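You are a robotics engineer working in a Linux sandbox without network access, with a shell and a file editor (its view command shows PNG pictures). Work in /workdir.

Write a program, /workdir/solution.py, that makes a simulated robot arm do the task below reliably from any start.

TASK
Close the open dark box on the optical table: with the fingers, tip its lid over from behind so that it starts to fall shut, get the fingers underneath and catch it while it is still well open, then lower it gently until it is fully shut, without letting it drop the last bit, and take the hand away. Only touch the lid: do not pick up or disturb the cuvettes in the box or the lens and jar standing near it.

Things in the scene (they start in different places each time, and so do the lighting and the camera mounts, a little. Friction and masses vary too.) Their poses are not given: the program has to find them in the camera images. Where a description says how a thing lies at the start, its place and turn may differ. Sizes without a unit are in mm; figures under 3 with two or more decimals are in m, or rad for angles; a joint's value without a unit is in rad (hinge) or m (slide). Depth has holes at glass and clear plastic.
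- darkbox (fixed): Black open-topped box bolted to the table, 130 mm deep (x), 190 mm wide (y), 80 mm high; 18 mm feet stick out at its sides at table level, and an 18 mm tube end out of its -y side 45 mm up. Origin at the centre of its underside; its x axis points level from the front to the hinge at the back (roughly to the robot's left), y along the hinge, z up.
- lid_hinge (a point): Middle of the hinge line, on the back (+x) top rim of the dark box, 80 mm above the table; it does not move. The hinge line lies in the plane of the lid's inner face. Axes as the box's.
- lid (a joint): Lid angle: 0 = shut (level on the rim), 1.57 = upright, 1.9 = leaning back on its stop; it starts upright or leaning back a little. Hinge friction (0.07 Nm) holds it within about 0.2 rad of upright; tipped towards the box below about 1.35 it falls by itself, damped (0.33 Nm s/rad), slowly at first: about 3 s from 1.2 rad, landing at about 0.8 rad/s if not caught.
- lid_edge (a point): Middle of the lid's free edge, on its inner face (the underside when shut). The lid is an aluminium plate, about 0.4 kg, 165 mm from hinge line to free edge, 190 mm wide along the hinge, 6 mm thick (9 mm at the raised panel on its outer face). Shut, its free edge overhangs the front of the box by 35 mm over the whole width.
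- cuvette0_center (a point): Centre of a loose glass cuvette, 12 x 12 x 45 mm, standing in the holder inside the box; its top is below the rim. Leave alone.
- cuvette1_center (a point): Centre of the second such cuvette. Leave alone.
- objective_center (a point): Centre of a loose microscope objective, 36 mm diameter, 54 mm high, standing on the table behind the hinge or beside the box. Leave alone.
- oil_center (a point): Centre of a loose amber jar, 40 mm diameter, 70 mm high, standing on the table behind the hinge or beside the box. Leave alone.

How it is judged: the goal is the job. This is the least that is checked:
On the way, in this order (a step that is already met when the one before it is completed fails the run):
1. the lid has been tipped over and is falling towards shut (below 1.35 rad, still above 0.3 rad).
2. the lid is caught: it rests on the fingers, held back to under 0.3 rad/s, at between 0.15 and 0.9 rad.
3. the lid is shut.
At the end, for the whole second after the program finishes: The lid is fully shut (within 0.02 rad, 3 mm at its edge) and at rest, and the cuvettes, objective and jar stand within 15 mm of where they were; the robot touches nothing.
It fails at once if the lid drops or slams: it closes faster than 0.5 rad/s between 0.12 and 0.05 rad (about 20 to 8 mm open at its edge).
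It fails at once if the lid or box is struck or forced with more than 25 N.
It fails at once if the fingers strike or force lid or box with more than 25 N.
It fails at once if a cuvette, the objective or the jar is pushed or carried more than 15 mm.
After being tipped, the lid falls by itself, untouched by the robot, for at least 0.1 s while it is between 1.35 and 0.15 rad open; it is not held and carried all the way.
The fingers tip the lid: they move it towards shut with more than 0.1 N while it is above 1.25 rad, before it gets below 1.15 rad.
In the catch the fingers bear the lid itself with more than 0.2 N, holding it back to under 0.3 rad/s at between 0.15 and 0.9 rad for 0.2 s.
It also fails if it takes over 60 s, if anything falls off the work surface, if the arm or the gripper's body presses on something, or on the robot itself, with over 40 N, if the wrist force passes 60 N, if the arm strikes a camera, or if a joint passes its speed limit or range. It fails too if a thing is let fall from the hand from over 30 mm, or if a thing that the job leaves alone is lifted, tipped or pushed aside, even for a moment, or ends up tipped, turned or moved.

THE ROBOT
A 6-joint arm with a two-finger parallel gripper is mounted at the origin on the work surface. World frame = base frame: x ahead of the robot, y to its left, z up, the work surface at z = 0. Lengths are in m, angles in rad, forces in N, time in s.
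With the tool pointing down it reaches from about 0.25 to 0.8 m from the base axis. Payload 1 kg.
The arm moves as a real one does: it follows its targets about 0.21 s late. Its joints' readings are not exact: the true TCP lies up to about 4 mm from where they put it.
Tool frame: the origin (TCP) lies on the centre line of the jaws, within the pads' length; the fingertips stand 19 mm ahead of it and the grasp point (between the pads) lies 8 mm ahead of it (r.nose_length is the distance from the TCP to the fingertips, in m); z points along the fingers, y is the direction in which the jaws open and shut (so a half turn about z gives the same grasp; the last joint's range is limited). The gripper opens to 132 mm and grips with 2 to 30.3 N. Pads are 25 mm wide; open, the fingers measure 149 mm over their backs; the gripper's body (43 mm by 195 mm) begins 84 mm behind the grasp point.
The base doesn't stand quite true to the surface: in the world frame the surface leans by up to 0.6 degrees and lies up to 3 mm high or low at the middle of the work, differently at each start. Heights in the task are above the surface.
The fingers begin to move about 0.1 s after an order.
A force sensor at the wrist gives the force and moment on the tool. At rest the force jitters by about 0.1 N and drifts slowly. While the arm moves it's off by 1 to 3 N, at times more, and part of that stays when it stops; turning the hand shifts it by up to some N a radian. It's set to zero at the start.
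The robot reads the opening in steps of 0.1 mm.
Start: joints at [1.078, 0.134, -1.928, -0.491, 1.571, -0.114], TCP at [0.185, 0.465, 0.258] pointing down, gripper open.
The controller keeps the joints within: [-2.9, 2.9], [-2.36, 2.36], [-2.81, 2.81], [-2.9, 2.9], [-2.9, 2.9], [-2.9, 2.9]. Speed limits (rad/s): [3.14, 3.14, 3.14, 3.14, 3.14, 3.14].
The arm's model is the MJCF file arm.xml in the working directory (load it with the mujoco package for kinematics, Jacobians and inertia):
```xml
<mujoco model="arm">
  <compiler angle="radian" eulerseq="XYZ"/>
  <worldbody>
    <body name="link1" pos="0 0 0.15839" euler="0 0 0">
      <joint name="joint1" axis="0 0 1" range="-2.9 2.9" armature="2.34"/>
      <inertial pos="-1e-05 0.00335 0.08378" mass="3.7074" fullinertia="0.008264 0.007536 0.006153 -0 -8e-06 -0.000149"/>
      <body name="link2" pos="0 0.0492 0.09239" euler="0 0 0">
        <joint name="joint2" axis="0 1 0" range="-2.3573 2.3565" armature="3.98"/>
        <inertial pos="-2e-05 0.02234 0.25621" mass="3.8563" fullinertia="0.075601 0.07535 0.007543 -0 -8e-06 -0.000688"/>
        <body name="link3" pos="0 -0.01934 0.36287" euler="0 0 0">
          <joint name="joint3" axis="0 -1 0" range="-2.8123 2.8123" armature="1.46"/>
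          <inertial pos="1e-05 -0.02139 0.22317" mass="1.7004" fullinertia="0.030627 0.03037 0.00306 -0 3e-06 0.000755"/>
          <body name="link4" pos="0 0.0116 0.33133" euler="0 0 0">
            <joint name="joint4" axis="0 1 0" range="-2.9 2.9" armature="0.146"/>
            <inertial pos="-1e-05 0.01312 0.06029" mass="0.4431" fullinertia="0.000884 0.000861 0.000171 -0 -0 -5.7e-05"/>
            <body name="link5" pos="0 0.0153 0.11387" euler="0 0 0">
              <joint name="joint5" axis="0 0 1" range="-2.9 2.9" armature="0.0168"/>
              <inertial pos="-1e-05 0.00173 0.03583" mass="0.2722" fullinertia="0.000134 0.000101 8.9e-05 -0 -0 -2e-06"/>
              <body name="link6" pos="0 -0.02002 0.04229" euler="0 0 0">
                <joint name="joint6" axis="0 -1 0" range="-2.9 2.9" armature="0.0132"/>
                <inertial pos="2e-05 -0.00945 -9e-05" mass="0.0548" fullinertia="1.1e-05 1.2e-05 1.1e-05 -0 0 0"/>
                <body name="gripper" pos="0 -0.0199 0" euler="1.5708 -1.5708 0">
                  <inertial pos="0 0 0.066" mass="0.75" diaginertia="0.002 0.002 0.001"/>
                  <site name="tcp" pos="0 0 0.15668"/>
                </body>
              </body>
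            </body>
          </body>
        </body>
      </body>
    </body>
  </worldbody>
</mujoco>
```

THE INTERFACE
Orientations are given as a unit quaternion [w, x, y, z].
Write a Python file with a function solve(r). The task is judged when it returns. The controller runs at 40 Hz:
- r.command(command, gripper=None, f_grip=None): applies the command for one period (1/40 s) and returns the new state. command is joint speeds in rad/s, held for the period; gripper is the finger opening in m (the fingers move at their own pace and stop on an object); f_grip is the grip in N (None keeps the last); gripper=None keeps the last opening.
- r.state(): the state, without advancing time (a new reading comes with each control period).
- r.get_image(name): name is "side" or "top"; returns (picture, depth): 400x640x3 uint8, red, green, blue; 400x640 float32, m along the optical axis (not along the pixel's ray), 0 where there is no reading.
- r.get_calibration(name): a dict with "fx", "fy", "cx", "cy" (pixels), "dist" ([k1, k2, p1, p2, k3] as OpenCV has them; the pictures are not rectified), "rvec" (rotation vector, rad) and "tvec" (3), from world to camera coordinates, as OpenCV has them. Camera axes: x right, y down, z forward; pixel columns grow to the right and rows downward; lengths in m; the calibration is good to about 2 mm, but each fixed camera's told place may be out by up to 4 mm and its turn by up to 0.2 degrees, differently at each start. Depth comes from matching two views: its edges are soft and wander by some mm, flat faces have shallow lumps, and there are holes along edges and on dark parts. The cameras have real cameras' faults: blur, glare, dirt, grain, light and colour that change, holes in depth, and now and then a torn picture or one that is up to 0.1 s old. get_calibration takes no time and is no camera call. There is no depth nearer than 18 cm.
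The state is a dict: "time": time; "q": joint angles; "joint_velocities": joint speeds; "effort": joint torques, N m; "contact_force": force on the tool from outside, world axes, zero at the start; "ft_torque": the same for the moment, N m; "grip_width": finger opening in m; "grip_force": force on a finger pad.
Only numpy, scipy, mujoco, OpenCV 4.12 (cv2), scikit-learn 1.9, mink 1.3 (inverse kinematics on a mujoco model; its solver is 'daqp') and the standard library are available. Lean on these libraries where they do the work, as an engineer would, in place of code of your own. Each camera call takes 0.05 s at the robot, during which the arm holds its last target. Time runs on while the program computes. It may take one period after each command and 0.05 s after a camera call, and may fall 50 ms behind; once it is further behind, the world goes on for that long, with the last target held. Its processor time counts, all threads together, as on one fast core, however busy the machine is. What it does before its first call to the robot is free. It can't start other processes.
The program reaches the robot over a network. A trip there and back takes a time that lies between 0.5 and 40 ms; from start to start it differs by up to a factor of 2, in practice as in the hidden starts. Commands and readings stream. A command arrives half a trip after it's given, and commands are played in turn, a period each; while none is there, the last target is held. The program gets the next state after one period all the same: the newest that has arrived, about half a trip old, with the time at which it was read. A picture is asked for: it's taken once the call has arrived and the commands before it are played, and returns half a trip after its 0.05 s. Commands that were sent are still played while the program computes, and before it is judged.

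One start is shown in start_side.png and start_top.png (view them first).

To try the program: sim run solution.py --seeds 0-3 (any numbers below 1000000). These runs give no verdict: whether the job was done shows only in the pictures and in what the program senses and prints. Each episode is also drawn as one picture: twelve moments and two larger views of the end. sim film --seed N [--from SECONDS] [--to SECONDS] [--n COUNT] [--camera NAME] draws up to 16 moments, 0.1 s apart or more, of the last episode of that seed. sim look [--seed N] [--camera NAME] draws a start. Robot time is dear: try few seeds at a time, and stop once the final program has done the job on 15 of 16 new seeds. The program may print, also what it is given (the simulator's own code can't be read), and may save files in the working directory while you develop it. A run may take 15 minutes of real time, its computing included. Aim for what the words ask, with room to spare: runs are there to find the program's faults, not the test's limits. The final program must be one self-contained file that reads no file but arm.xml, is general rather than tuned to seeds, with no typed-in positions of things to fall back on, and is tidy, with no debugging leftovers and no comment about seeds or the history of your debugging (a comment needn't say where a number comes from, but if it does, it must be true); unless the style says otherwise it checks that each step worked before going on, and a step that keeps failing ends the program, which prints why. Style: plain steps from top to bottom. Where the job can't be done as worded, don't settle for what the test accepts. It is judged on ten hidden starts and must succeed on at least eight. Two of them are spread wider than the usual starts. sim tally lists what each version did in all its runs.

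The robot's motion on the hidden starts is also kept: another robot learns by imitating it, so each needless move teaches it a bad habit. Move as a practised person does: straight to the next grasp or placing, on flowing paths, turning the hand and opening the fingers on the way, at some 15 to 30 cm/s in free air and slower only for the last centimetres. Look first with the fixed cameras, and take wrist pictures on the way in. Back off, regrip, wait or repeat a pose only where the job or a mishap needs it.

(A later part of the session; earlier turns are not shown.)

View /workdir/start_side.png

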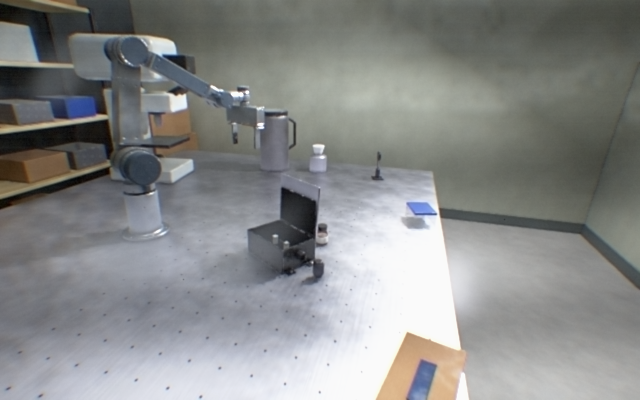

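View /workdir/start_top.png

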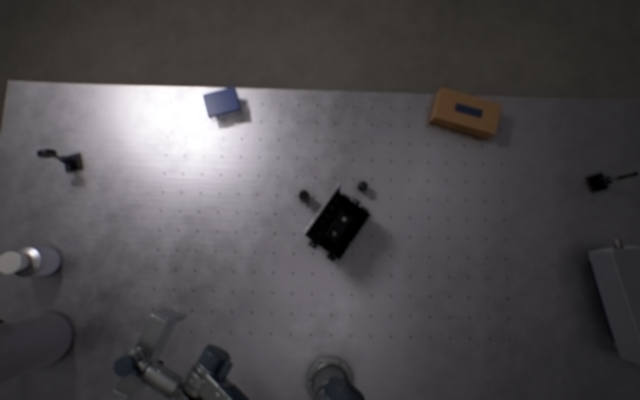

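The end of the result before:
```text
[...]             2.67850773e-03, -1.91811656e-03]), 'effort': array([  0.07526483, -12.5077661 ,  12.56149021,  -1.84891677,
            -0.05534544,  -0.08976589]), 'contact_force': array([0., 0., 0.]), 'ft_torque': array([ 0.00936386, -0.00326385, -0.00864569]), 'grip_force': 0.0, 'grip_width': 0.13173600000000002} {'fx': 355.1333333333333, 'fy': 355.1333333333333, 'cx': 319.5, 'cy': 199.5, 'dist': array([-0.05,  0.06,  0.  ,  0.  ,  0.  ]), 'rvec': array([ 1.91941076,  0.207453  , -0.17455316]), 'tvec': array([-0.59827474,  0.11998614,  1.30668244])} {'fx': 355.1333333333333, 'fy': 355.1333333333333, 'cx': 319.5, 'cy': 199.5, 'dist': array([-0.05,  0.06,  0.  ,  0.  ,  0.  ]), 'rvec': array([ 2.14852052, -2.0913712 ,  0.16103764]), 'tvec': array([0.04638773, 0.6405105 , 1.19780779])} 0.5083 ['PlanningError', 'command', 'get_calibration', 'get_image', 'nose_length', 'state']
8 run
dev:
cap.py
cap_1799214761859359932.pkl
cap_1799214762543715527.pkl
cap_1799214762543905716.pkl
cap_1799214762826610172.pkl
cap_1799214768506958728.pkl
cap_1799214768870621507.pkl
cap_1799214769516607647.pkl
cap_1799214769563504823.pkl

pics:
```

```bash
cd /workdir; cat > dev/view.py <<'E'
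import numpy as np,pickle,glob,cv2
fs=sorted(glob.glob('dev/cap_*.pkl'))
for n in ('side','top'):
  rows=[]
  for f in fs:
    d=pickle.load(open(f,'rb'));c=d[n+'_cal']
    K=np.array([[c['fx'],0,c['cx']],[0,c['fy'],c['cy']],[0,0,1]])
    R=cv2.Rodrigues(c['rvec'])[0]; print(n,-R.T@c['tvec'])
    p=cv2.projectPoints(np.array([[.48,0,.1]]),c['rvec'],c['tvec'],K,c['dist'])[0].ravel().astype(int)
    im,dp=d[n][0]
    s=np.s_[p[1]-70:p[1]+70,p[0]-80:p[0]+80]
    u,v=np.meshgrid(np.arange(640.),np.arange(400.))
    xy=cv2.undistortPoints(np.stack([u,v],-1).reshape(-1,1,2),K,c['dist']).reshape(400,640,2)
    P=(np.dstack([xy,np.ones((400,640))])*dp[...,None]-c['tvec'])@R
    h=cv2.applyColorMap(np.clip((P[...,2]+.02)/.28*255,0,255).astype(np.uint8),cv2.COLORMAP_TURBO);h[dp==0]=255
    g=((im[s][...,::-1]/255.)**.6*255).astype(np.uint8)
    rows.append(cv2.resize(np.hstack([g,h[s]]),None,fx=2.8,fy=2.8,interpolation=cv2.INTER_NEAREST))
  cv2.imwrite('dev/%s.png'%n,np.vstack([np.hstack(rows[i:i+2]) for i in range(0,8,2)]))
E
python dev/view.py
```

View /workdir/dev/side.png

View /workdir/dev/top.png

```text
side [ 0.87883098 -0.98936867  0.57001291]
side [ 0.85883944 -0.98224208  0.53860483]
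side [ 0.88469799 -1.00564013  0.53853245]
side [ 0.88871424 -0.98778485  0.55417294]
side [ 0.90321257 -1.01353223  0.57363806]
side [ 0.88952356 -1.00490361  0.55212161]
side [ 0.86834543 -0.99597391  0.55039887]
side [ 0.86404051 -1.01253353  0.5549398 ]
top [0.43835596 0.06026955 1.30979998]
top [0.44092195 0.04866627 1.30787945]
top [0.44623994 0.03446403 1.28752801]
top [0.4418223  0.05216533 1.30892147]
top [0.43935373 0.04095405 1.3158856 ]
top [0.47722805 0.03518265 1.30328706]
top [0.44014032 0.05278617 1.29811895]
top [0.4222352  0.03259228 1.29143494]
```

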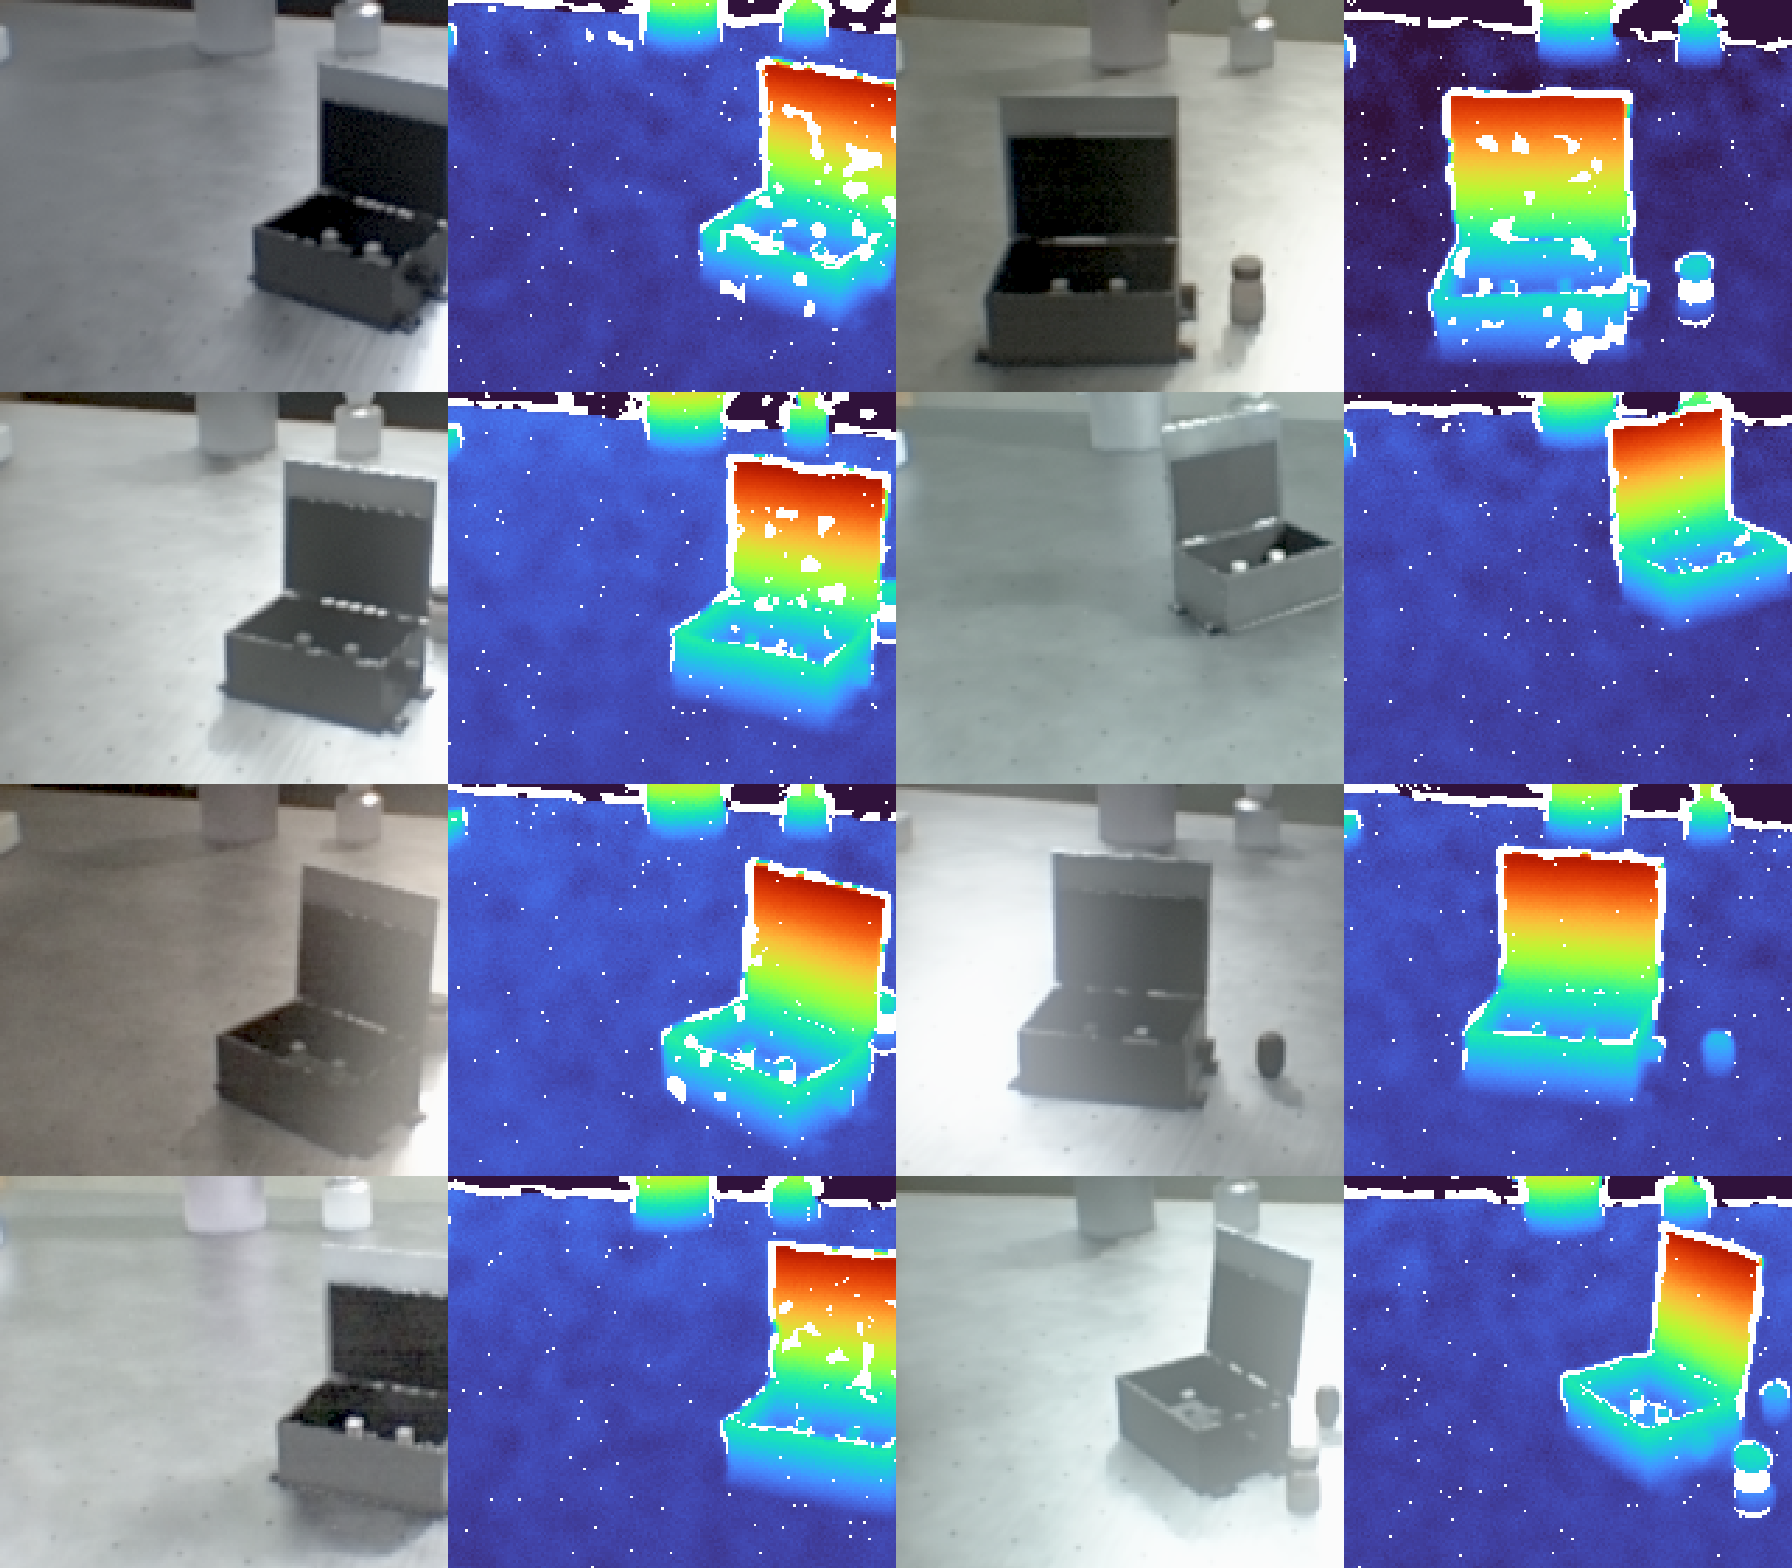

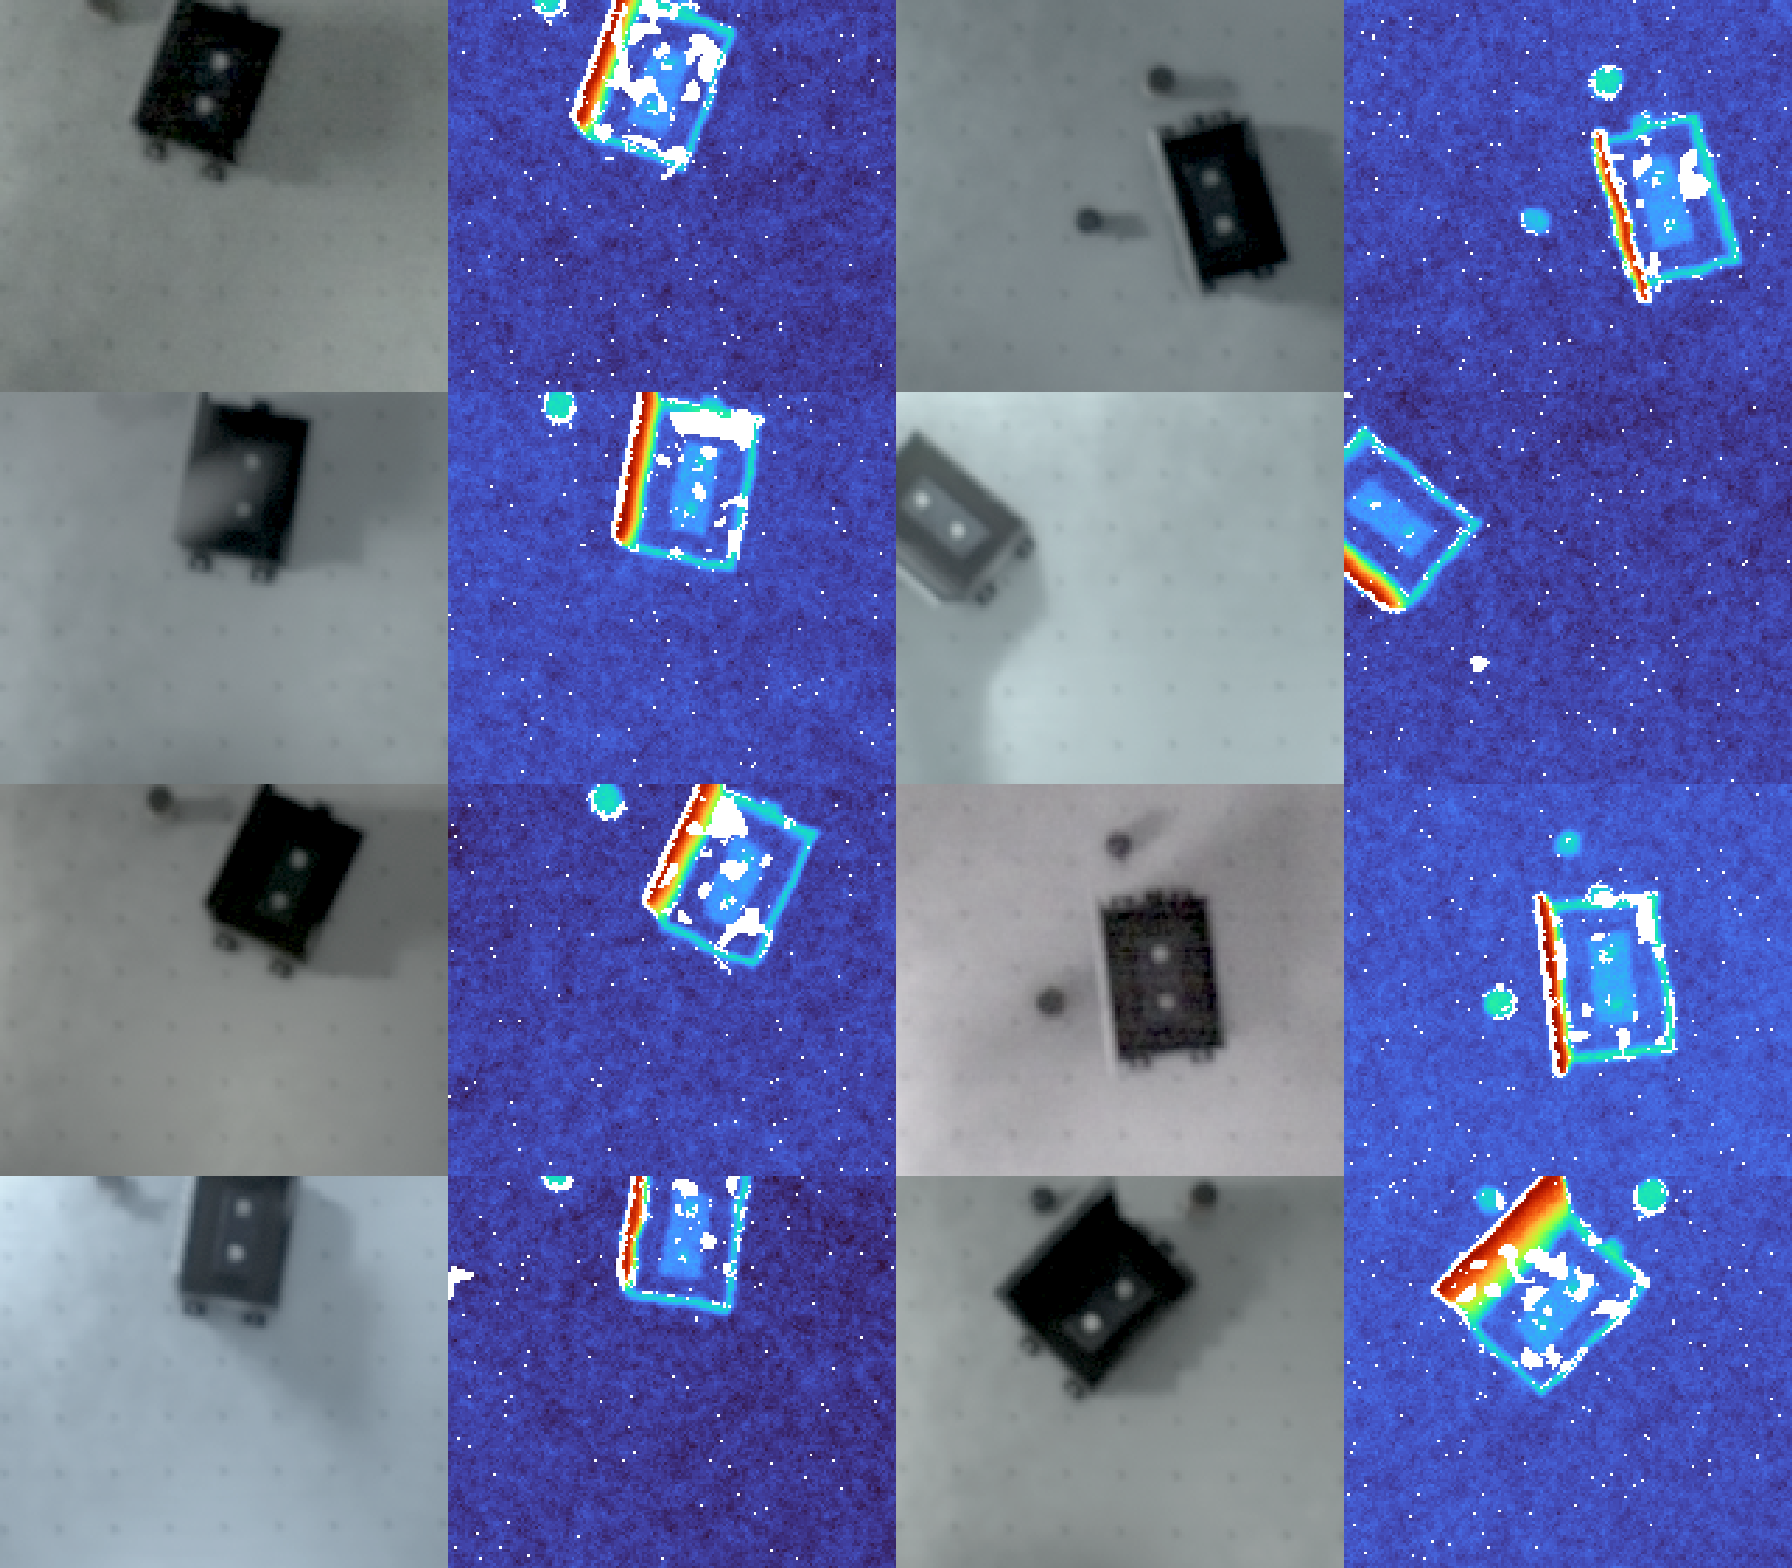

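```bash
cd /workdir; cat > dev/fit.py <<'E'
import numpy as np,pickle,glob,cv2,time
from scipy.optimize import least_squares
from sklearn.cluster import DBSCAN
import matplotlib; matplotlib.use('Agg')
E
python dev/fit.py; cat > dev/fit.py <<'E'
import numpy as np,pickle,glob,cv2,time
from scipy.optimize import least_squares
from sklearn.cluster import DBSCAN
def cloud(c,dp):
    K=np.array([[c['fx'],0,c['cx']],[0,c['fy'],c['cy']],[0,0,1]])
    R=cv2.Rodrigues(c['rvec'])[0]
    u,v=np.meshgrid(np.arange(640.),np.arange(400.))
    xy=cv2.undistortPoints(np.stack([u,v],-1).reshape(-1,1,2),K,c['dist']).reshape(400,640,2)
    P=(np.dstack([xy,np.ones((400,640))])*dp[...,None]-c['tvec'])@R
    P=P[dp>0]
    return P[(P[:,0]>.2)&(P[:,0]<.9)&(abs(P[:,1])<.45)&(P[:,2]<.3)&(P[:,2]>-.04)]
def plane(P):
    A=np.c_[P[:,0]-.55,P[:,1],np.ones(len(P))];k=np.array([0,0,np.median(P[:,2])])
    for t in (.015,.008,.005):
        m=abs(P[:,2]-A@k)<t;k=np.linalg.lstsq(A[m],P[m,2],rcond=None)[0]
    return k,P[:,2]-A@k,np.std((P[:,2]-A@k)[m])
def loc(p,P):
    c,s=np.cos(p[2]),np.sin(p[2]);d=P[:,:2]-p[:2]
    return d@[c,s],d@[-s,c],P[:,2]
def res(p,P):
    x,y,z=loc(p,P)
    wall=np.hypot(np.maximum(abs(x)-.0635,abs(y)-.0935),np.maximum(z-.08,0))
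    u=(.065-x)*np.cos(p[3])+(z-.08)*np.sin(p[3]);w=(x-.065)*np.sin(p[3])+(z-.08)*np.cos(p[3])
    lid=np.sqrt(w**2+np.maximum(abs(y)-.095,0)**2+np.maximum(abs(u-.0825)-.0825,0)**2)
    return np.minimum(wall,lid)
ims=[]
for f in sorted(glob.glob('dev/cap_*.pkl')):
    d=pickle.load(open(f,'rb'));C={}
    for n in('side','top'):
        L=[]
        for i in range(4):
            P=cloud(d[n+'_cal'],d[n][i][1]);k,h,s=plane(P);L.append(np.c_[P[:,:2],h])
            if i<2:print(n,(k*1000).round(1),round(s*1000,1),end=' ')
        C[n]=L
    print()
    P=np.vstack([C['side'][0],C['top'][0]]);H=P[(P[:,2]>.12)&(P[:,2]<.23)]
    l=DBSCAN(.015,min_samples=8).fit_predict(H);H=H[l==np.bincount(l[l>=0]).argmax()]
    c=H.mean(0);n_=np.linalg.svd(H-c,full_matrices=False)[2][2];n_*=np.sign(n_[1]);yaw=np.arctan2(n_[1],n_[0])
    p0=np.r_[c[:2]-.07*n_[:2],yaw,np.arccos(n_[2])]
    row=[]
    for n in('side','top'):
        for i in range(2):
            P=C[n][i];x,y,z=loc(p0,P);Q=P[(abs(x)<.12)&(abs(y)<.13)&(z>(.06 if n=='top' else .02))]
            p=least_squares(res,p0,args=(Q,),loss='cauchy',f_scale=.003,x_scale=[.1,.1,1,1]).x
            print('  ',n,p.round(4),len(Q),np.mean(res(p,Q)<.005).round(2))
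        if n=='side':ps=p
    print('   side-top in box frame',np.round([a[0]*1000 for a in loc(p,np.r_[ps[:2],0][None])],1), 'az',np.arctan2(p[1],p[0]).round(2),'r',np.hypot(*p[:2]).round(3))
    im=np.full((420,440,3),255,np.uint8)
    for n,col in(('side',(255,0,0)),('top',(0,0,255))):
        x,y,z=loc(p,np.vstack(C[n]));m=(abs(y)<.08)&(abs(x)<.13)&(z>-.01)&(z<.26)
        im[(400-z[m]*1500).astype(int),(220+x[m]*1500).astype(int)]=col
    pts=np.array([[-.065,.08],[-.065,0],[.065,0],[.065,.08],[.065-.165*np.cos(p[3]),.08+.165*np.sin(p[3])]])
    cv2.polylines(im,[(pts*[1500,-1500]+[220,400]).astype(np.int32)],False,(0,160,0));ims.append(im)
cv2.imwrite('dev/fit.png',np.vstack([np.hstack(ims[:4]),np.hstack(ims[4:8])]))
E
python dev/fit.py
```

View /workdir/dev/fit.png

```text
side [ 5.5  8.  -1.3] 1.6 side [ 5.6  8.3 -1.1] 1.7 top [ 4.4  6.6 -1.4] 2.6 top [ 4.3  7.1 -1.3] 2.6 
   side [0.6268 0.0116 1.2355 1.589 ] 3786 0.85
   side [0.6263 0.0112 1.2416 1.5898] 3835 0.83
   top [0.6274 0.0107 1.2543 1.6192] 493 0.9
   top [0.6272 0.0112 1.2533 1.6184] 500 0.94
   side-top in box frame [-0.2  0.9  0. ] az 0.02 r 0.627
side [ 9.5 -1.3 -9. ] 1.6 side [10.2 -0.7 -8.8] 1.6 top [10.2 -0.   1.8] 2.6 top [10.  -0.2  1.6] 2.6 
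   side [ 0.4863 -0.1179  1.8506  1.6254] 5121 0.87
   side [ 0.4849 -0.1185  1.8509  1.6258] 4832 0.86
   top [ 0.4833 -0.1181  1.8736  1.6193] 415 0.91
   top [ 0.4824 -0.1176  1.8646  1.612 ] 388 0.85
   side-top in box frame [-1.6 -2.1  0. ] az -0.24 r 0.497
side [-3.5  8.1  3.2] 1.7 side [-3.3  7.   2.9] 1.6 top [0.1 6.6 2.2] 2.6 top [0.3 7.  2.3] 2.6 
   side [ 0.6107 -0.033   1.3762  1.636 ] 4495 0.86
   side [ 0.6109 -0.033   1.3775  1.634 ] 4442 0.86
   top [ 0.6131 -0.0331  1.3889  1.6417] 567 0.88
   top [ 0.6127 -0.0332  1.3883  1.6454] 562 0.92
   side-top in box frame [-0.1  1.8  0. ] az -0.05 r 0.614
side [-10.4  -1.   -2.8] 1.6 side [-10.9  -0.8  -2.6] 1.7 top [-9.7  3.  -1.5] 2.6 top [-9.2  3.  -1.5] 2.6 
   side [0.5852 0.2182 2.4342 1.6163] 3046 0.84
   side [0.5854 0.2185 2.4258 1.6165] 3075 0.83
   top [0.5841 0.2243 2.4305 1.626 ] 631 0.9
   top [0.5829 0.2242 2.4277 1.6261] 604 0.92
   side-top in box frame [-5.7  2.7  0. ] az 0.37 r 0.625
side [-7.3  0.7  4. ] 1.7 side [-7.   0.6  4. ] 1.7 top [-7.  -1.7 -1.2] 2.6 top [-7.2 -2.5 -1.4] 2.6 
   side [ 0.6169 -0.0827  1.1377  1.6767] 4513 0.87
   side [ 0.6168 -0.0822  1.136   1.6747] 4415 0.87
   top [ 0.6139 -0.0811  1.1299  1.684 ] 586 0.94
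   top [ 0.6136 -0.0816  1.1343  1.6857] 519 0.89
   side-top in box frame [ 0.7 -3.2  0. ] az -0.13 r 0.619
side [-4.9  1.2  0.6] 1.6 side [-5.6  1.3  0.7] 1.6 top [-6.5 -1.7  7.8] 2.6 top [-6.6 -1.4  7.9] 2.6 
   side [ 0.4919 -0.0465  1.6885  1.6414] 4683 0.88
   side [ 0.4918 -0.0466  1.6883  1.6435] 4664 0.87
   top [ 0.4888 -0.0525  1.6943  1.6526] 394 0.96
   top [ 0.4892 -0.0529  1.6983  1.649 ] 422 0.92
   side-top in box frame [ 5.9 -3.4  0. ] az -0.11 r 0.492
side [0.8 9.5 0.3] 1.6 side [0.8 9.8 0.3] 1.6 top [-0.3  8.9 -4.5] 2.6 top [ 0.3  8.5 -4.5] 2.6 
   side [ 0.6649 -0.0275  1.3822  1.5729] 4648 0.86
   side [ 0.6644 -0.0271  1.3865  1.5684] 4768 0.87
   top [ 0.6632 -0.0262  1.3953  1.5934] 387 0.9
   top [ 0.6622 -0.0263  1.3825  1.5941] 386 0.89
   side-top in box frame [-0.4 -2.4  0. ] az -0.04 r 0.663
side [4.5 8.  0.7] 1.7 side [5.  7.8 0.6] 1.7 top [7.1 7.1 5.8] 2.6 top [6.8 7.3 5.9] 2.6 
   side [0.5655 0.018  0.8321 1.7238] 3352 0.85
   side [0.5658 0.018  0.8299 1.7258] 3401 0.84
   top [0.5652 0.0183 0.8344 1.7237] 939 0.91
   top [0.5639 0.0186 0.8321 1.7331] 954 0.95
   side-top in box frame [ 0.8 -1.8  0. ] az 0.03 r 0.564
Traceback (most recent call last):
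  File "/workdir/dev/fit.py", line 4, in <module>
    import matplotlib; matplotlib.use('Agg')
    ^^^^^^^^^^^^^^^^^
ModuleNotFoundError: No module named 'matplotlib'
```

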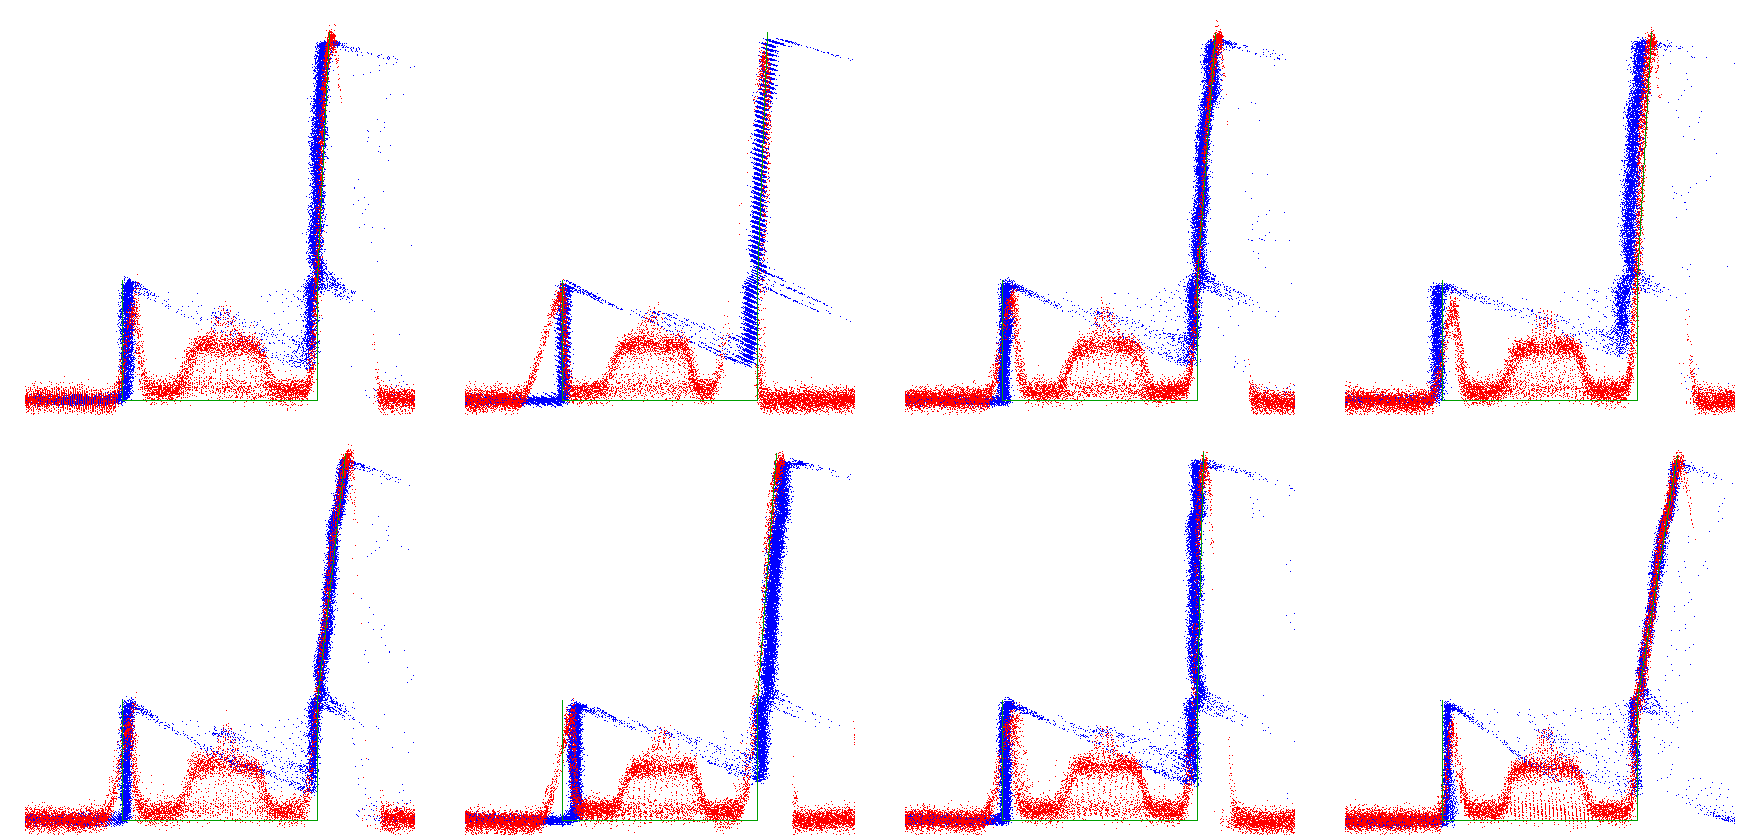

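```bash
cd /workdir; cat > solution.py <<'E'
"""Close the dark box: tip the lid from behind, catch it, lower it, take the hand away.

Moves are laid out in the hinge frame: origin at the middle of the hinge line, axes as the box's.
The hand stays in that frame's x-z plane with its jaws along the hinge. Its pitch is the angle of
the fingers below the box's x axis, so at a pitch equal to the lid angle they lie along the lid.
"""
import cv2
import mink
import mujoco
import numpy as np
from scipy.interpolate import CubicHermiteSpline
from scipy.optimize import least_squares
from scipy.spatial.transform import Rotation, Slerp
from sklearn.cluster import DBSCAN

DT = 1 / 40
ARM_LAG = 0.21

BOX_DEPTH, BOX_WIDTH, BOX_HEIGHT = 0.130, 0.190, 0.080
LID_LENGTH, LID_THICKNESS = 0.165, 0.0075  # thickness: between the plate's and its raised panel's
PAD_HALF_WIDTH = 0.0125

OPENING = 0.03          # jaw opening for the whole job
PUSH_RADIUS = 0.143     # from the hinge, where the fingertips push the lid
CLEAR_RADIUS = 0.185    # from the hinge, where the fingertips pass the lid's edge
TIP_ANGLE = 1.22        # the lid is let go here
CATCH_ANGLE = 0.58      # the lid lands on the fingers here
CARRY_PITCH = 0.80      # the fingers make a ramp of this slope under the lid's edge
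CARRY_DEPTH = 0.024     # the edge rests this far up the fingers: tips halfway under the overhang
OVERTRAVEL = 0.014      # the fingers go on this far down after the lid should be shut
FORCE_LIMIT = 15.0


class StepFailed(Exception):
    pass


def ease(s):
    """Minimum-jerk rise from 0 to 1 as s goes from 0 to 1."""
    s = np.clip(s, 0.0, 1.0)
    return s ** 3 * (10 - 15 * s + 6 * s ** 2)


def along(angle):
    """Direction from the hinge to the free edge of a lid at this angle."""
    return np.array([-np.cos(angle), 0.0, np.sin(angle)])


def outward(angle):
    """Normal of the outer face of a lid at this angle."""
    return np.array([np.sin(angle), 0.0, np.cos(angle)])


def polar(point):
    """Radius and angle about the hinge."""
    return np.hypot(point[..., 0], point[..., 2]), np.arctan2(point[..., 2], -point[..., 0])


# ---------------------------------------------------------------- seeing

class Camera:
    """Turns a fixed camera's depth into points (x, y, height above the table)."""

    def __init__(self, r, name):
        self.r, self.name = r, name
        c = r.get_calibration(name)
        matrix = np.array([[c["fx"], 0, c["cx"]], [0, c["fy"], c["cy"]], [0, 0, 1]])
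        pixels = np.dstack(np.meshgrid(np.arange(640.0), np.arange(400.0))).reshape(-1, 1, 2)
        xy = cv2.undistortPoints(pixels, matrix, np.asarray(c["dist"]))[:, 0]
        rotation = Rotation.from_rotvec(c["rvec"]).as_matrix()
        self.rays = np.c_[xy, np.ones(len(xy))] @ rotation
        self.origin = -rotation.T @ c["tvec"]
        self.table = np.zeros(3)  # slope in x, slope in y, height at the base
        self.box = None           # x, y, yaw of the hinge frame as this camera sees it

    def world_points(self):
        """A new picture's points in the space in front of the robot."""
        depth = self.r.get_image(self.name)[1].ravel()
        p = self.origin + self.rays * depth[:, None]
        return p[(depth > 0) & (p[:, 0] > 0.22) & (p[:, 0] < 0.9) & (abs(p[:, 1]) < 0.5)
                 & (p[:, 2] > -0.04) & (p[:, 2] < 0.3)]

    def fit_table(self, points):
        points = points[::5]
        design = np.c_[points[:, :2], np.ones(len(points))]
        self.table = np.array([0, 0, np.median(points[:, 2])])
        for band in (0.015, 0.008, 0.005):
            near = abs(points[:, 2] - design @ self.table) < band
            self.table = np.linalg.lstsq(design[near], points[near, 2], rcond=None)[0]

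    def level(self, points):
        return np.c_[points[:, :2], points[:, 2] - points[:, :2] @ self.table[:2] - self.table[2]]


def to_hinge_frame(points, pose):
    x, y, yaw = pose[:3]
    return (points - [x, y, BOX_HEIGHT]) @ Rotation.from_euler("z", yaw).as_matrix()


def model_distance(pose, points):
    """Distance of each point from the walls or lid of a box at pose (x, y, yaw, lid angle)."""
    p = to_hinge_frame(points, pose)
    beside = abs(p[:, 1]) - BOX_WIDTH / 2
    ring = np.maximum(abs(p[:, 0] + BOX_DEPTH / 2) - BOX_DEPTH / 2, beside) + 0.0015
    wall = np.hypot(ring, np.maximum(p[:, 2], 0))
    beyond = abs(p @ along(pose[3]) - LID_LENGTH / 2) - LID_LENGTH / 2
    lid = np.linalg.norm([p @ outward(pose[3]), np.maximum(beside, 0), np.maximum(beyond, 0)], axis=0)
    return np.minimum(wall, lid)


def guess_box(points):
    """Rough pose from the lid, a wide upright plate, with the rim on its front side."""
    high = points[(points[:, 2] > 0.11) & (points[:, 2] < 0.23)]
    rim = points[abs(points[:, 2] - 0.07) < 0.015]
    if len(high) < 50:
        return None
    labels = DBSCAN(eps=0.018, min_samples=6).fit_predict(high)
    best, best_support = None, 0
    for label in range(labels.max() + 1):
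        plate = high[labels == label]
        if len(plate) < 40:
            continue
        centre = plate.mean(axis=0)
        axes = np.linalg.svd(plate - centre, full_matrices=False)[2]
        if not 0.12 < np.ptp(plate @ axes[0]) < 0.26:
            continue
        for normal in (axes[2], -axes[2]):
            angle, yaw = np.arccos(normal[2]), np.arctan2(normal[1], normal[0])
            lean = (centre[2] - BOX_HEIGHT) / np.tan(angle)
            pose = np.r_[centre[:2] + lean * np.array([np.cos(yaw), np.sin(yaw)]), yaw, angle]
            support = np.sum(model_distance(pose, rim) < 0.015)
            if support > best_support:
                best, best_support = pose, support
    return best


def fit_box(points, guess, lowest):
    """Refine a pose on the points higher than `lowest`; None if they don't bear it out."""
    points = points[points[:, 2] > lowest]
    points = points[model_distance(guess, points) < 0.03]
    if len(points) < 120:
        return None
    points = points[::1 + len(points) // 2000]
    pose = guess
    for scale in (0.008, 0.003):
        pose = least_squares(model_distance, pose, args=(points,), loss="cauchy", f_scale=scale,
                             x_scale=[0.1, 0.1, 1, 1], ftol=1e-4).x
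    return pose if np.mean(model_distance(pose, points) < 0.006) > 0.65 else None


def find_box(top, side):
    """The hinge frame's origin and axes in the world, and the lid angle."""
    for _ in range(5):
        clouds = []
        for camera in (top, side):
            points = camera.world_points()
            camera.fit_table(points)
            clouds.append(camera.level(points))
        guess = guess_box(np.vstack(clouds))
        if guess is None:
            continue
        top.box = fit_box(clouds[0], guess, lowest=0.06)
        side.box = fit_box(clouds[1], guess, lowest=0.02)
        if top.box is None or side.box is None:
            continue
        if np.all(abs(top.box - side.box) < [0.018, 0.018, 0.06, 0.08]):
            break
    else:
        raise StepFailed("the two cameras do not show an open box in one place")

    x, y, yaw, lid_angle = (top.box + side.box) / 2
    # The table is within 3 mm of z = 0 at the middle of the work, which is closer than the
    # cameras tell its height, so their reading there counts only in part.
    table = (top.table + side.table) / 2
    table[2] -= 0.65 * (table @ [0.55, 0, 1])
    up = np.array([-table[0], -table[1], 1])
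    axes = Rotation.align_vectors([up], [[0, 0, 1]])[0] * Rotation.from_euler("z", yaw)
    return np.array([x, y, table @ [x, y, 1] + BOX_HEIGHT]), axes, lid_angle


def see_lid_angle(top):
    """Lid angle from its outer face in a new top picture; None if too little of it shows."""
    p = to_hinge_frame(top.level(top.world_points()), top.box)
    radius, angle = polar(p)
    on_lid = (abs(p[:, 1]) < 0.08) & (radius > 0.06) & (radius < 0.125) & (p[:, 2] > -0.005) & (angle < 1.9)
    if on_lid.sum() < 30:
        return None
    return np.median(angle[on_lid] - LID_THICKNESS / radius[on_lid])


def watch_lid(r, top, span):
    """Yield the lid angle and its change over the last `span` seconds, for up to 10 s."""
    seen = []
    deadline = r.state()["time"] + 10
    while r.state()["time"] < deadline:
        angle, now = see_lid_angle(top), r.state()["time"]
        if angle is not None:
            seen.append((now, angle))
            earlier = [a for t, a in seen if t <= now - span]
            if earlier:
                yield angle, angle - earlier[-1]


# ---------------------------------------------------------------- moving

class Arm:
    """Steers the fingertips along paths given in the hinge frame."""

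    def __init__(self, r, origin, axes):
        self.r, self.origin, self.axes = r, origin, axes
        model = mujoco.MjModel.from_xml_path("arm.xml")
        self.target = mink.Configuration(model, np.array(r.state()["q"]))
        self.task = mink.FrameTask("tcp", "site", position_cost=1.0, orientation_cost=0.3)
        self.limits = [mink.ConfigurationLimit(model),
                       mink.VelocityLimit(model, {f"joint{i}": 2.5 for i in range(1, 7)})]
        # Of the two ways round to hold the jaws along the hinge, take the nearer.
        self.jaw_axis = np.array([0.0, np.copysign(1, self.pose()[1].apply([0, 1, 0])[1]), 0.0])

    def pose(self):
        """Commanded fingertip position and hand orientation."""
        tcp = self.target.get_transform_frame_to_world("tcp", "site")
        turn = Rotation.from_matrix(tcp.rotation().as_matrix())
        tip = tcp.translation() + turn.apply([0, 0, self.r.nose_length])
        return self.axes.inv().apply(tip - self.origin), self.axes.inv() * turn

    def pitched(self, pitch):
        fingers = -along(pitch)
        return Rotation.from_matrix(np.c_[np.cross(self.jaw_axis, fingers), self.jaw_axis, fingers])

    def follow(self, path, duration):
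        """Run path(t) -> (fingertip position, hand orientation) from t = 0 to duration."""
        steps = round(duration / DT)
        for t in np.linspace(0, duration, steps + 1)[1:]:
            tip, turn = path(t)
            turn = self.axes * turn
            tcp = self.origin + self.axes.apply(tip) - turn.apply([0, 0, self.r.nose_length])
            self.task.set_target(mink.SE3.from_rotation_and_translation(
                mink.SO3.from_matrix(turn.as_matrix()), tcp))
            speeds = mink.solve_ik(self.target, [self.task], DT, "daqp", damping=1e-6, limits=self.limits)
            self.target.integrate_inplace(speeds, DT)
            if np.linalg.norm(self.task.compute_error(self.target)[:3]) > 0.01:
                raise StepFailed("the path is out of the arm's reach")
            state = self.r.command(speeds, gripper=OPENING)
            if np.linalg.norm(state["contact_force"]) > FORCE_LIMIT:
                raise StepFailed("the hand ran into something")

    def settle(self):
        for _ in range(round(ARM_LAG / DT)):
            self.r.command(np.zeros(6))


def push_pitch(lid_angle):
    """The hand turns with the lid, a little steeper, so that the fingertips do the pushing."""
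    return lid_angle + 0.1


def pushing_point(lid_angle):
    """Fingertip position that touches the outer face of a lid at this angle."""
    return (PUSH_RADIUS * along(lid_angle) + LID_THICKNESS * outward(lid_angle)
            + PAD_HALF_WIDTH * outward(push_pitch(lid_angle)))


def carrying_point(lid_angle):
    """Fingertip position that bears the edge of a lid at this angle."""
    return (LID_LENGTH * along(lid_angle) - CARRY_DEPTH * along(CARRY_PITCH)
            - PAD_HALF_WIDTH * outward(CARRY_PITCH))


RUN_UP = 0.22        # rad about the hinge, behind the lid, where the push begins
RUN_UP_RATE = 0.8    # rad/s there
PUSH_RATE = 0.5      # rad/s at the lid


def hand_pitch(angle):
    return min(push_pitch(angle), np.pi / 2)


def reach_behind(arm, lid_angle):
    """One curve from the start to behind the lid's top, arriving under way."""
    start, start_turn = arm.pose()
    end = pushing_point(lid_angle + RUN_UP)
    radius, angle = polar(end)
    duration = max(1.0, np.linalg.norm(end - start) / 0.21)
    curve = CubicHermiteSpline([0, duration], [start, end],
                               [np.zeros(3), -RUN_UP_RATE * radius * outward(angle)])
    turn = Slerp([0, 1], Rotation.concatenate([start_turn, arm.pitched(np.pi / 2)]))
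    arm.follow(lambda t: (curve(t), turn(ease(t / duration))), duration)


def tip_and_get_under(arm, lid_angle, release_angle):
    """Push the lid over, rise past its edge, overtake it and slip the fingers into its way."""
    radius, begin = polar(pushing_point(lid_angle + RUN_UP))
    touch, release = begin - RUN_UP, polar(pushing_point(release_angle))[1]
    catch_radius, catch = polar(carrying_point(CATCH_ANGLE))
    t_touch = 2 * RUN_UP / (RUN_UP_RATE + PUSH_RATE)
    t_release = t_touch + (touch - release) / PUSH_RATE + 0.1
    push = CubicHermiteSpline([0, t_touch, t_release], [begin, touch, release], [-RUN_UP_RATE, -PUSH_RATE, 0])

    def path(t):
        since = t - t_release
        angle = push(min(t, t_release)) + (catch - release) * ease((since - 0.1) / 0.95)
        distance = (radius + (CLEAR_RADIUS - radius) * ease((since + 0.12) / 0.45)
                    + (catch_radius - CLEAR_RADIUS) * ease((since - 0.65) / 0.5))
        pitch = np.pi / 2 + (CARRY_PITCH - np.pi / 2) * ease((since + 0.5) / 1.6)
        return distance * along(angle), arm.pitched(pitch)

    arm.follow(path, t_release + 1.15)


def lower_lid(arm):
    """Follow the lid's edge down, slowly for the last centimetres, and on past shut."""
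    end = -OVERTRAVEL / LID_LENGTH
    angle = CubicHermiteSpline([0, 0.9, 1.9, 2.3], [CATCH_ANGLE, 0.2, end + 0.05, end], [0, -0.28, -0.22, 0])
    arm.follow(lambda t: (carrying_point(angle(t)), arm.pitched(CARRY_PITCH)), 2.3)


def withdraw(arm):
    start, turn = arm.pose()
    away = 0.11 * along(CARRY_PITCH - 0.2)
    arm.follow(lambda t: (start + away * ease(t / 0.9), turn), 0.9)
    arm.settle()


def solve(r):
    top, side = Camera(r, "top"), Camera(r, "side")
    origin, axes, lid_angle = find_box(top, side)
    print(top.box, side.box, origin, r.state()["time"])
    arm = Arm(r, origin, axes)
    r.arm = arm
    reach_behind(arm, lid_angle)
    tip_and_get_under(arm, lid_angle, TIP_ANGLE)
    print("swing done", r.state()["time"])
    for angle, change in watch_lid(r, top, 0.3):
        print(r.state()["time"], round(angle, 3), r.state()["contact_force"].round(1))
        if angle < 0.9 and abs(change) < 0.025:
            break
    lower_lid(arm)
    arm.settle()
    print("lowered", r.state()["time"], see_lid_angle(top), see_lid_angle(top))
    withdraw(arm)
    print("end", see_lid_angle(top), see_lid_angle(top))
E
cat > dev/kin.py <<'E'
import sys;sys.path.insert(0,'.')
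import numpy as np,pickle,glob,time,mujoco
import solution as S
from scipy.spatial.transform import Rotation
q0=np.array([1.078,0.134,-1.928,-0.491,1.571,-0.114])
class R:
    nose_length=.019
    def __init__(s,d=None):s.d=d;s.q=q0.copy();s.L=[];s.i=0
    def state(s):return dict(q=s.q,time=0,contact_force=np.zeros(3))
    def command(s,v,gripper=None):s.q=s.q+v/40;s.L.append(s.q);return s.state()
    def get_calibration(s,n):return s.d[n+'_cal']
    def get_image(s,n):s.i+=1;return s.d[n][s.i//2%4]
if __name__=='__main__':
  for f in sorted(glob.glob('dev/cap_*.pkl')):
    r=R(pickle.load(open(f,'rb')));t=time.process_time();a,b=S.Camera(r,'top'),S.Camera(r,'side');t1=time.process_time();o=S.find_box(a,b)
    print(a.box.round(3),b.box.round(3),o[0].round(4),r.i,round(t1-t,2),round(time.process_time()-t1,2),S.see_lid_angle(a))
  m=mujoco.MjModel.from_xml_path('arm.xml');d=mujoco.MjData(m)
  for x,y in((.42,0),(.72,0),(.62,.28),(.62,-.28),(.42,-.25),(.42,.25)):
   for yaw in(.5,1.57,2.6):
    r=R();ax=Rotation.from_euler('z',yaw);o=np.r_[x,y,.08]+ax.apply([.065,0,0])
    arm=S.Arm(r,o,ax)
    try:
        S.reach_behind(arm,1.7);n=len(r.L);S.tip_and_get_under(arm,1.7,1.22);S.lower_lid(arm);S.withdraw(arm)
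    except S.StepFailed as e:print('FAIL',e)
    Q=np.array(r.L);T=[];J=[]
    for q in Q:
        d.qpos[:]=q;mujoco.mj_kinematics(m,d);T.append(d.site_xpos[0]+.019*d.site_xmat[0].reshape(3,3)[:,2]);J.append(d.body('link4').xpos[2])
    T=ax.inv().apply(np.array(T)-o);k=abs(T[:n,1])<.125
    print(x,y,yaw,arm.jaw_axis[1],'q',Q.min(0).round(1)[2:],Q.max(0).round(1)[2:],'v',(abs(np.diff(Q,axis=0)).max()*40).round(1),'tipv',(np.linalg.norm(np.diff(T,axis=0),axis=1).max()*40).round(2),'j4z',round(min(J),3),'clr',((T[:n][k]@S.outward(1.7)).min()-.02).round(3))
E
python dev/kin.py
```

```text
[0.648 0.073 1.254 1.619] [0.648 0.073 1.241 1.59 ] [0.6476 0.0726 0.0806] 2 0.12 0.19 1.534773448358469
[ 0.464 -0.056  1.874  1.619] [ 0.467 -0.056  1.853  1.625] [ 0.4654 -0.0561  0.0779] 2 0.25 0.18 1.5657567845869076
[0.625 0.031 1.389 1.642] [0.623 0.031 1.376 1.635] [0.6241 0.0308 0.081 ] 2 0.19 0.19 1.5499951855938436
[0.535 0.267 2.43  1.626] [0.536 0.261 2.427 1.616] [0.5356 0.264  0.0797] 2 0.17 0.19 1.5441185414966339
[ 0.642 -0.022  1.13   1.684] [ 0.644 -0.023  1.136  1.676] [ 0.6429 -0.0227  0.0798] 2 0.21 0.17 1.572423265722621
[0.481 0.012 1.694 1.653] [0.484 0.018 1.688 1.642] [0.4824 0.015  0.0819] 2 0.14 0.22 1.5482795015739215
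[0.675 0.038 1.396 1.593] [0.676 0.037 1.387 1.568] [0.6755 0.0373 0.0797] 2 0.19 0.19 1.5026220494915856
[0.609 0.066 0.834 1.724] [0.61  0.066 0.829 1.726] [0.6093 0.0662 0.082 ] 2 0.16 0.18 1.6371573539315085
FAIL the path is out of the arm's reach
0.42 0 0.5 -1.0 q [-2.8 -1.4  1.6 -1.1] [-1.8 -0.5  2.2 -0.1] v 1.6 tipv 0.33 j4z 0.31 clr 0.03
0.42 0 1.57 -1.0 q [-2.2 -0.7  1.6 -2.5] [-1.9 -0.1  2.2 -0.1] v 1.2 tipv 0.33 j4z 0.273 clr 0.03
0.42 0 2.6 -1.0 q [-2.5 -0.6  1.6 -2.9] [-0.9  0.4  1.8 -0.1] v 2.1 tipv 0.32 j4z 0.302 clr 0.03
FAIL the path is out of the arm's reach
Traceback (most recent call last):
  File "/workdir/dev/kin.py", line 29, in <module>
    print(x,y,yaw,arm.jaw_axis[1],'q',Q.min(0).round(1)[2:],Q.max(0).round(1)[2:],'v',(abs(np.diff(Q,axis=0)).max()*40).round(1),'tipv',(np.linalg.norm(np.diff(T,axis=0),axis=1).max()*40).round(2),'j4z',round(min(J),3),'clr',((T[:n][k]@S.outward(1.7)).min()-.02).round(3))
                                                                                                                                                                                                                                  ~~~~~~~~~~~~~~~~~~~~~~~~~~~~~^^
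ValueError: zero-size array to reduction operation minimum which has no identity
```

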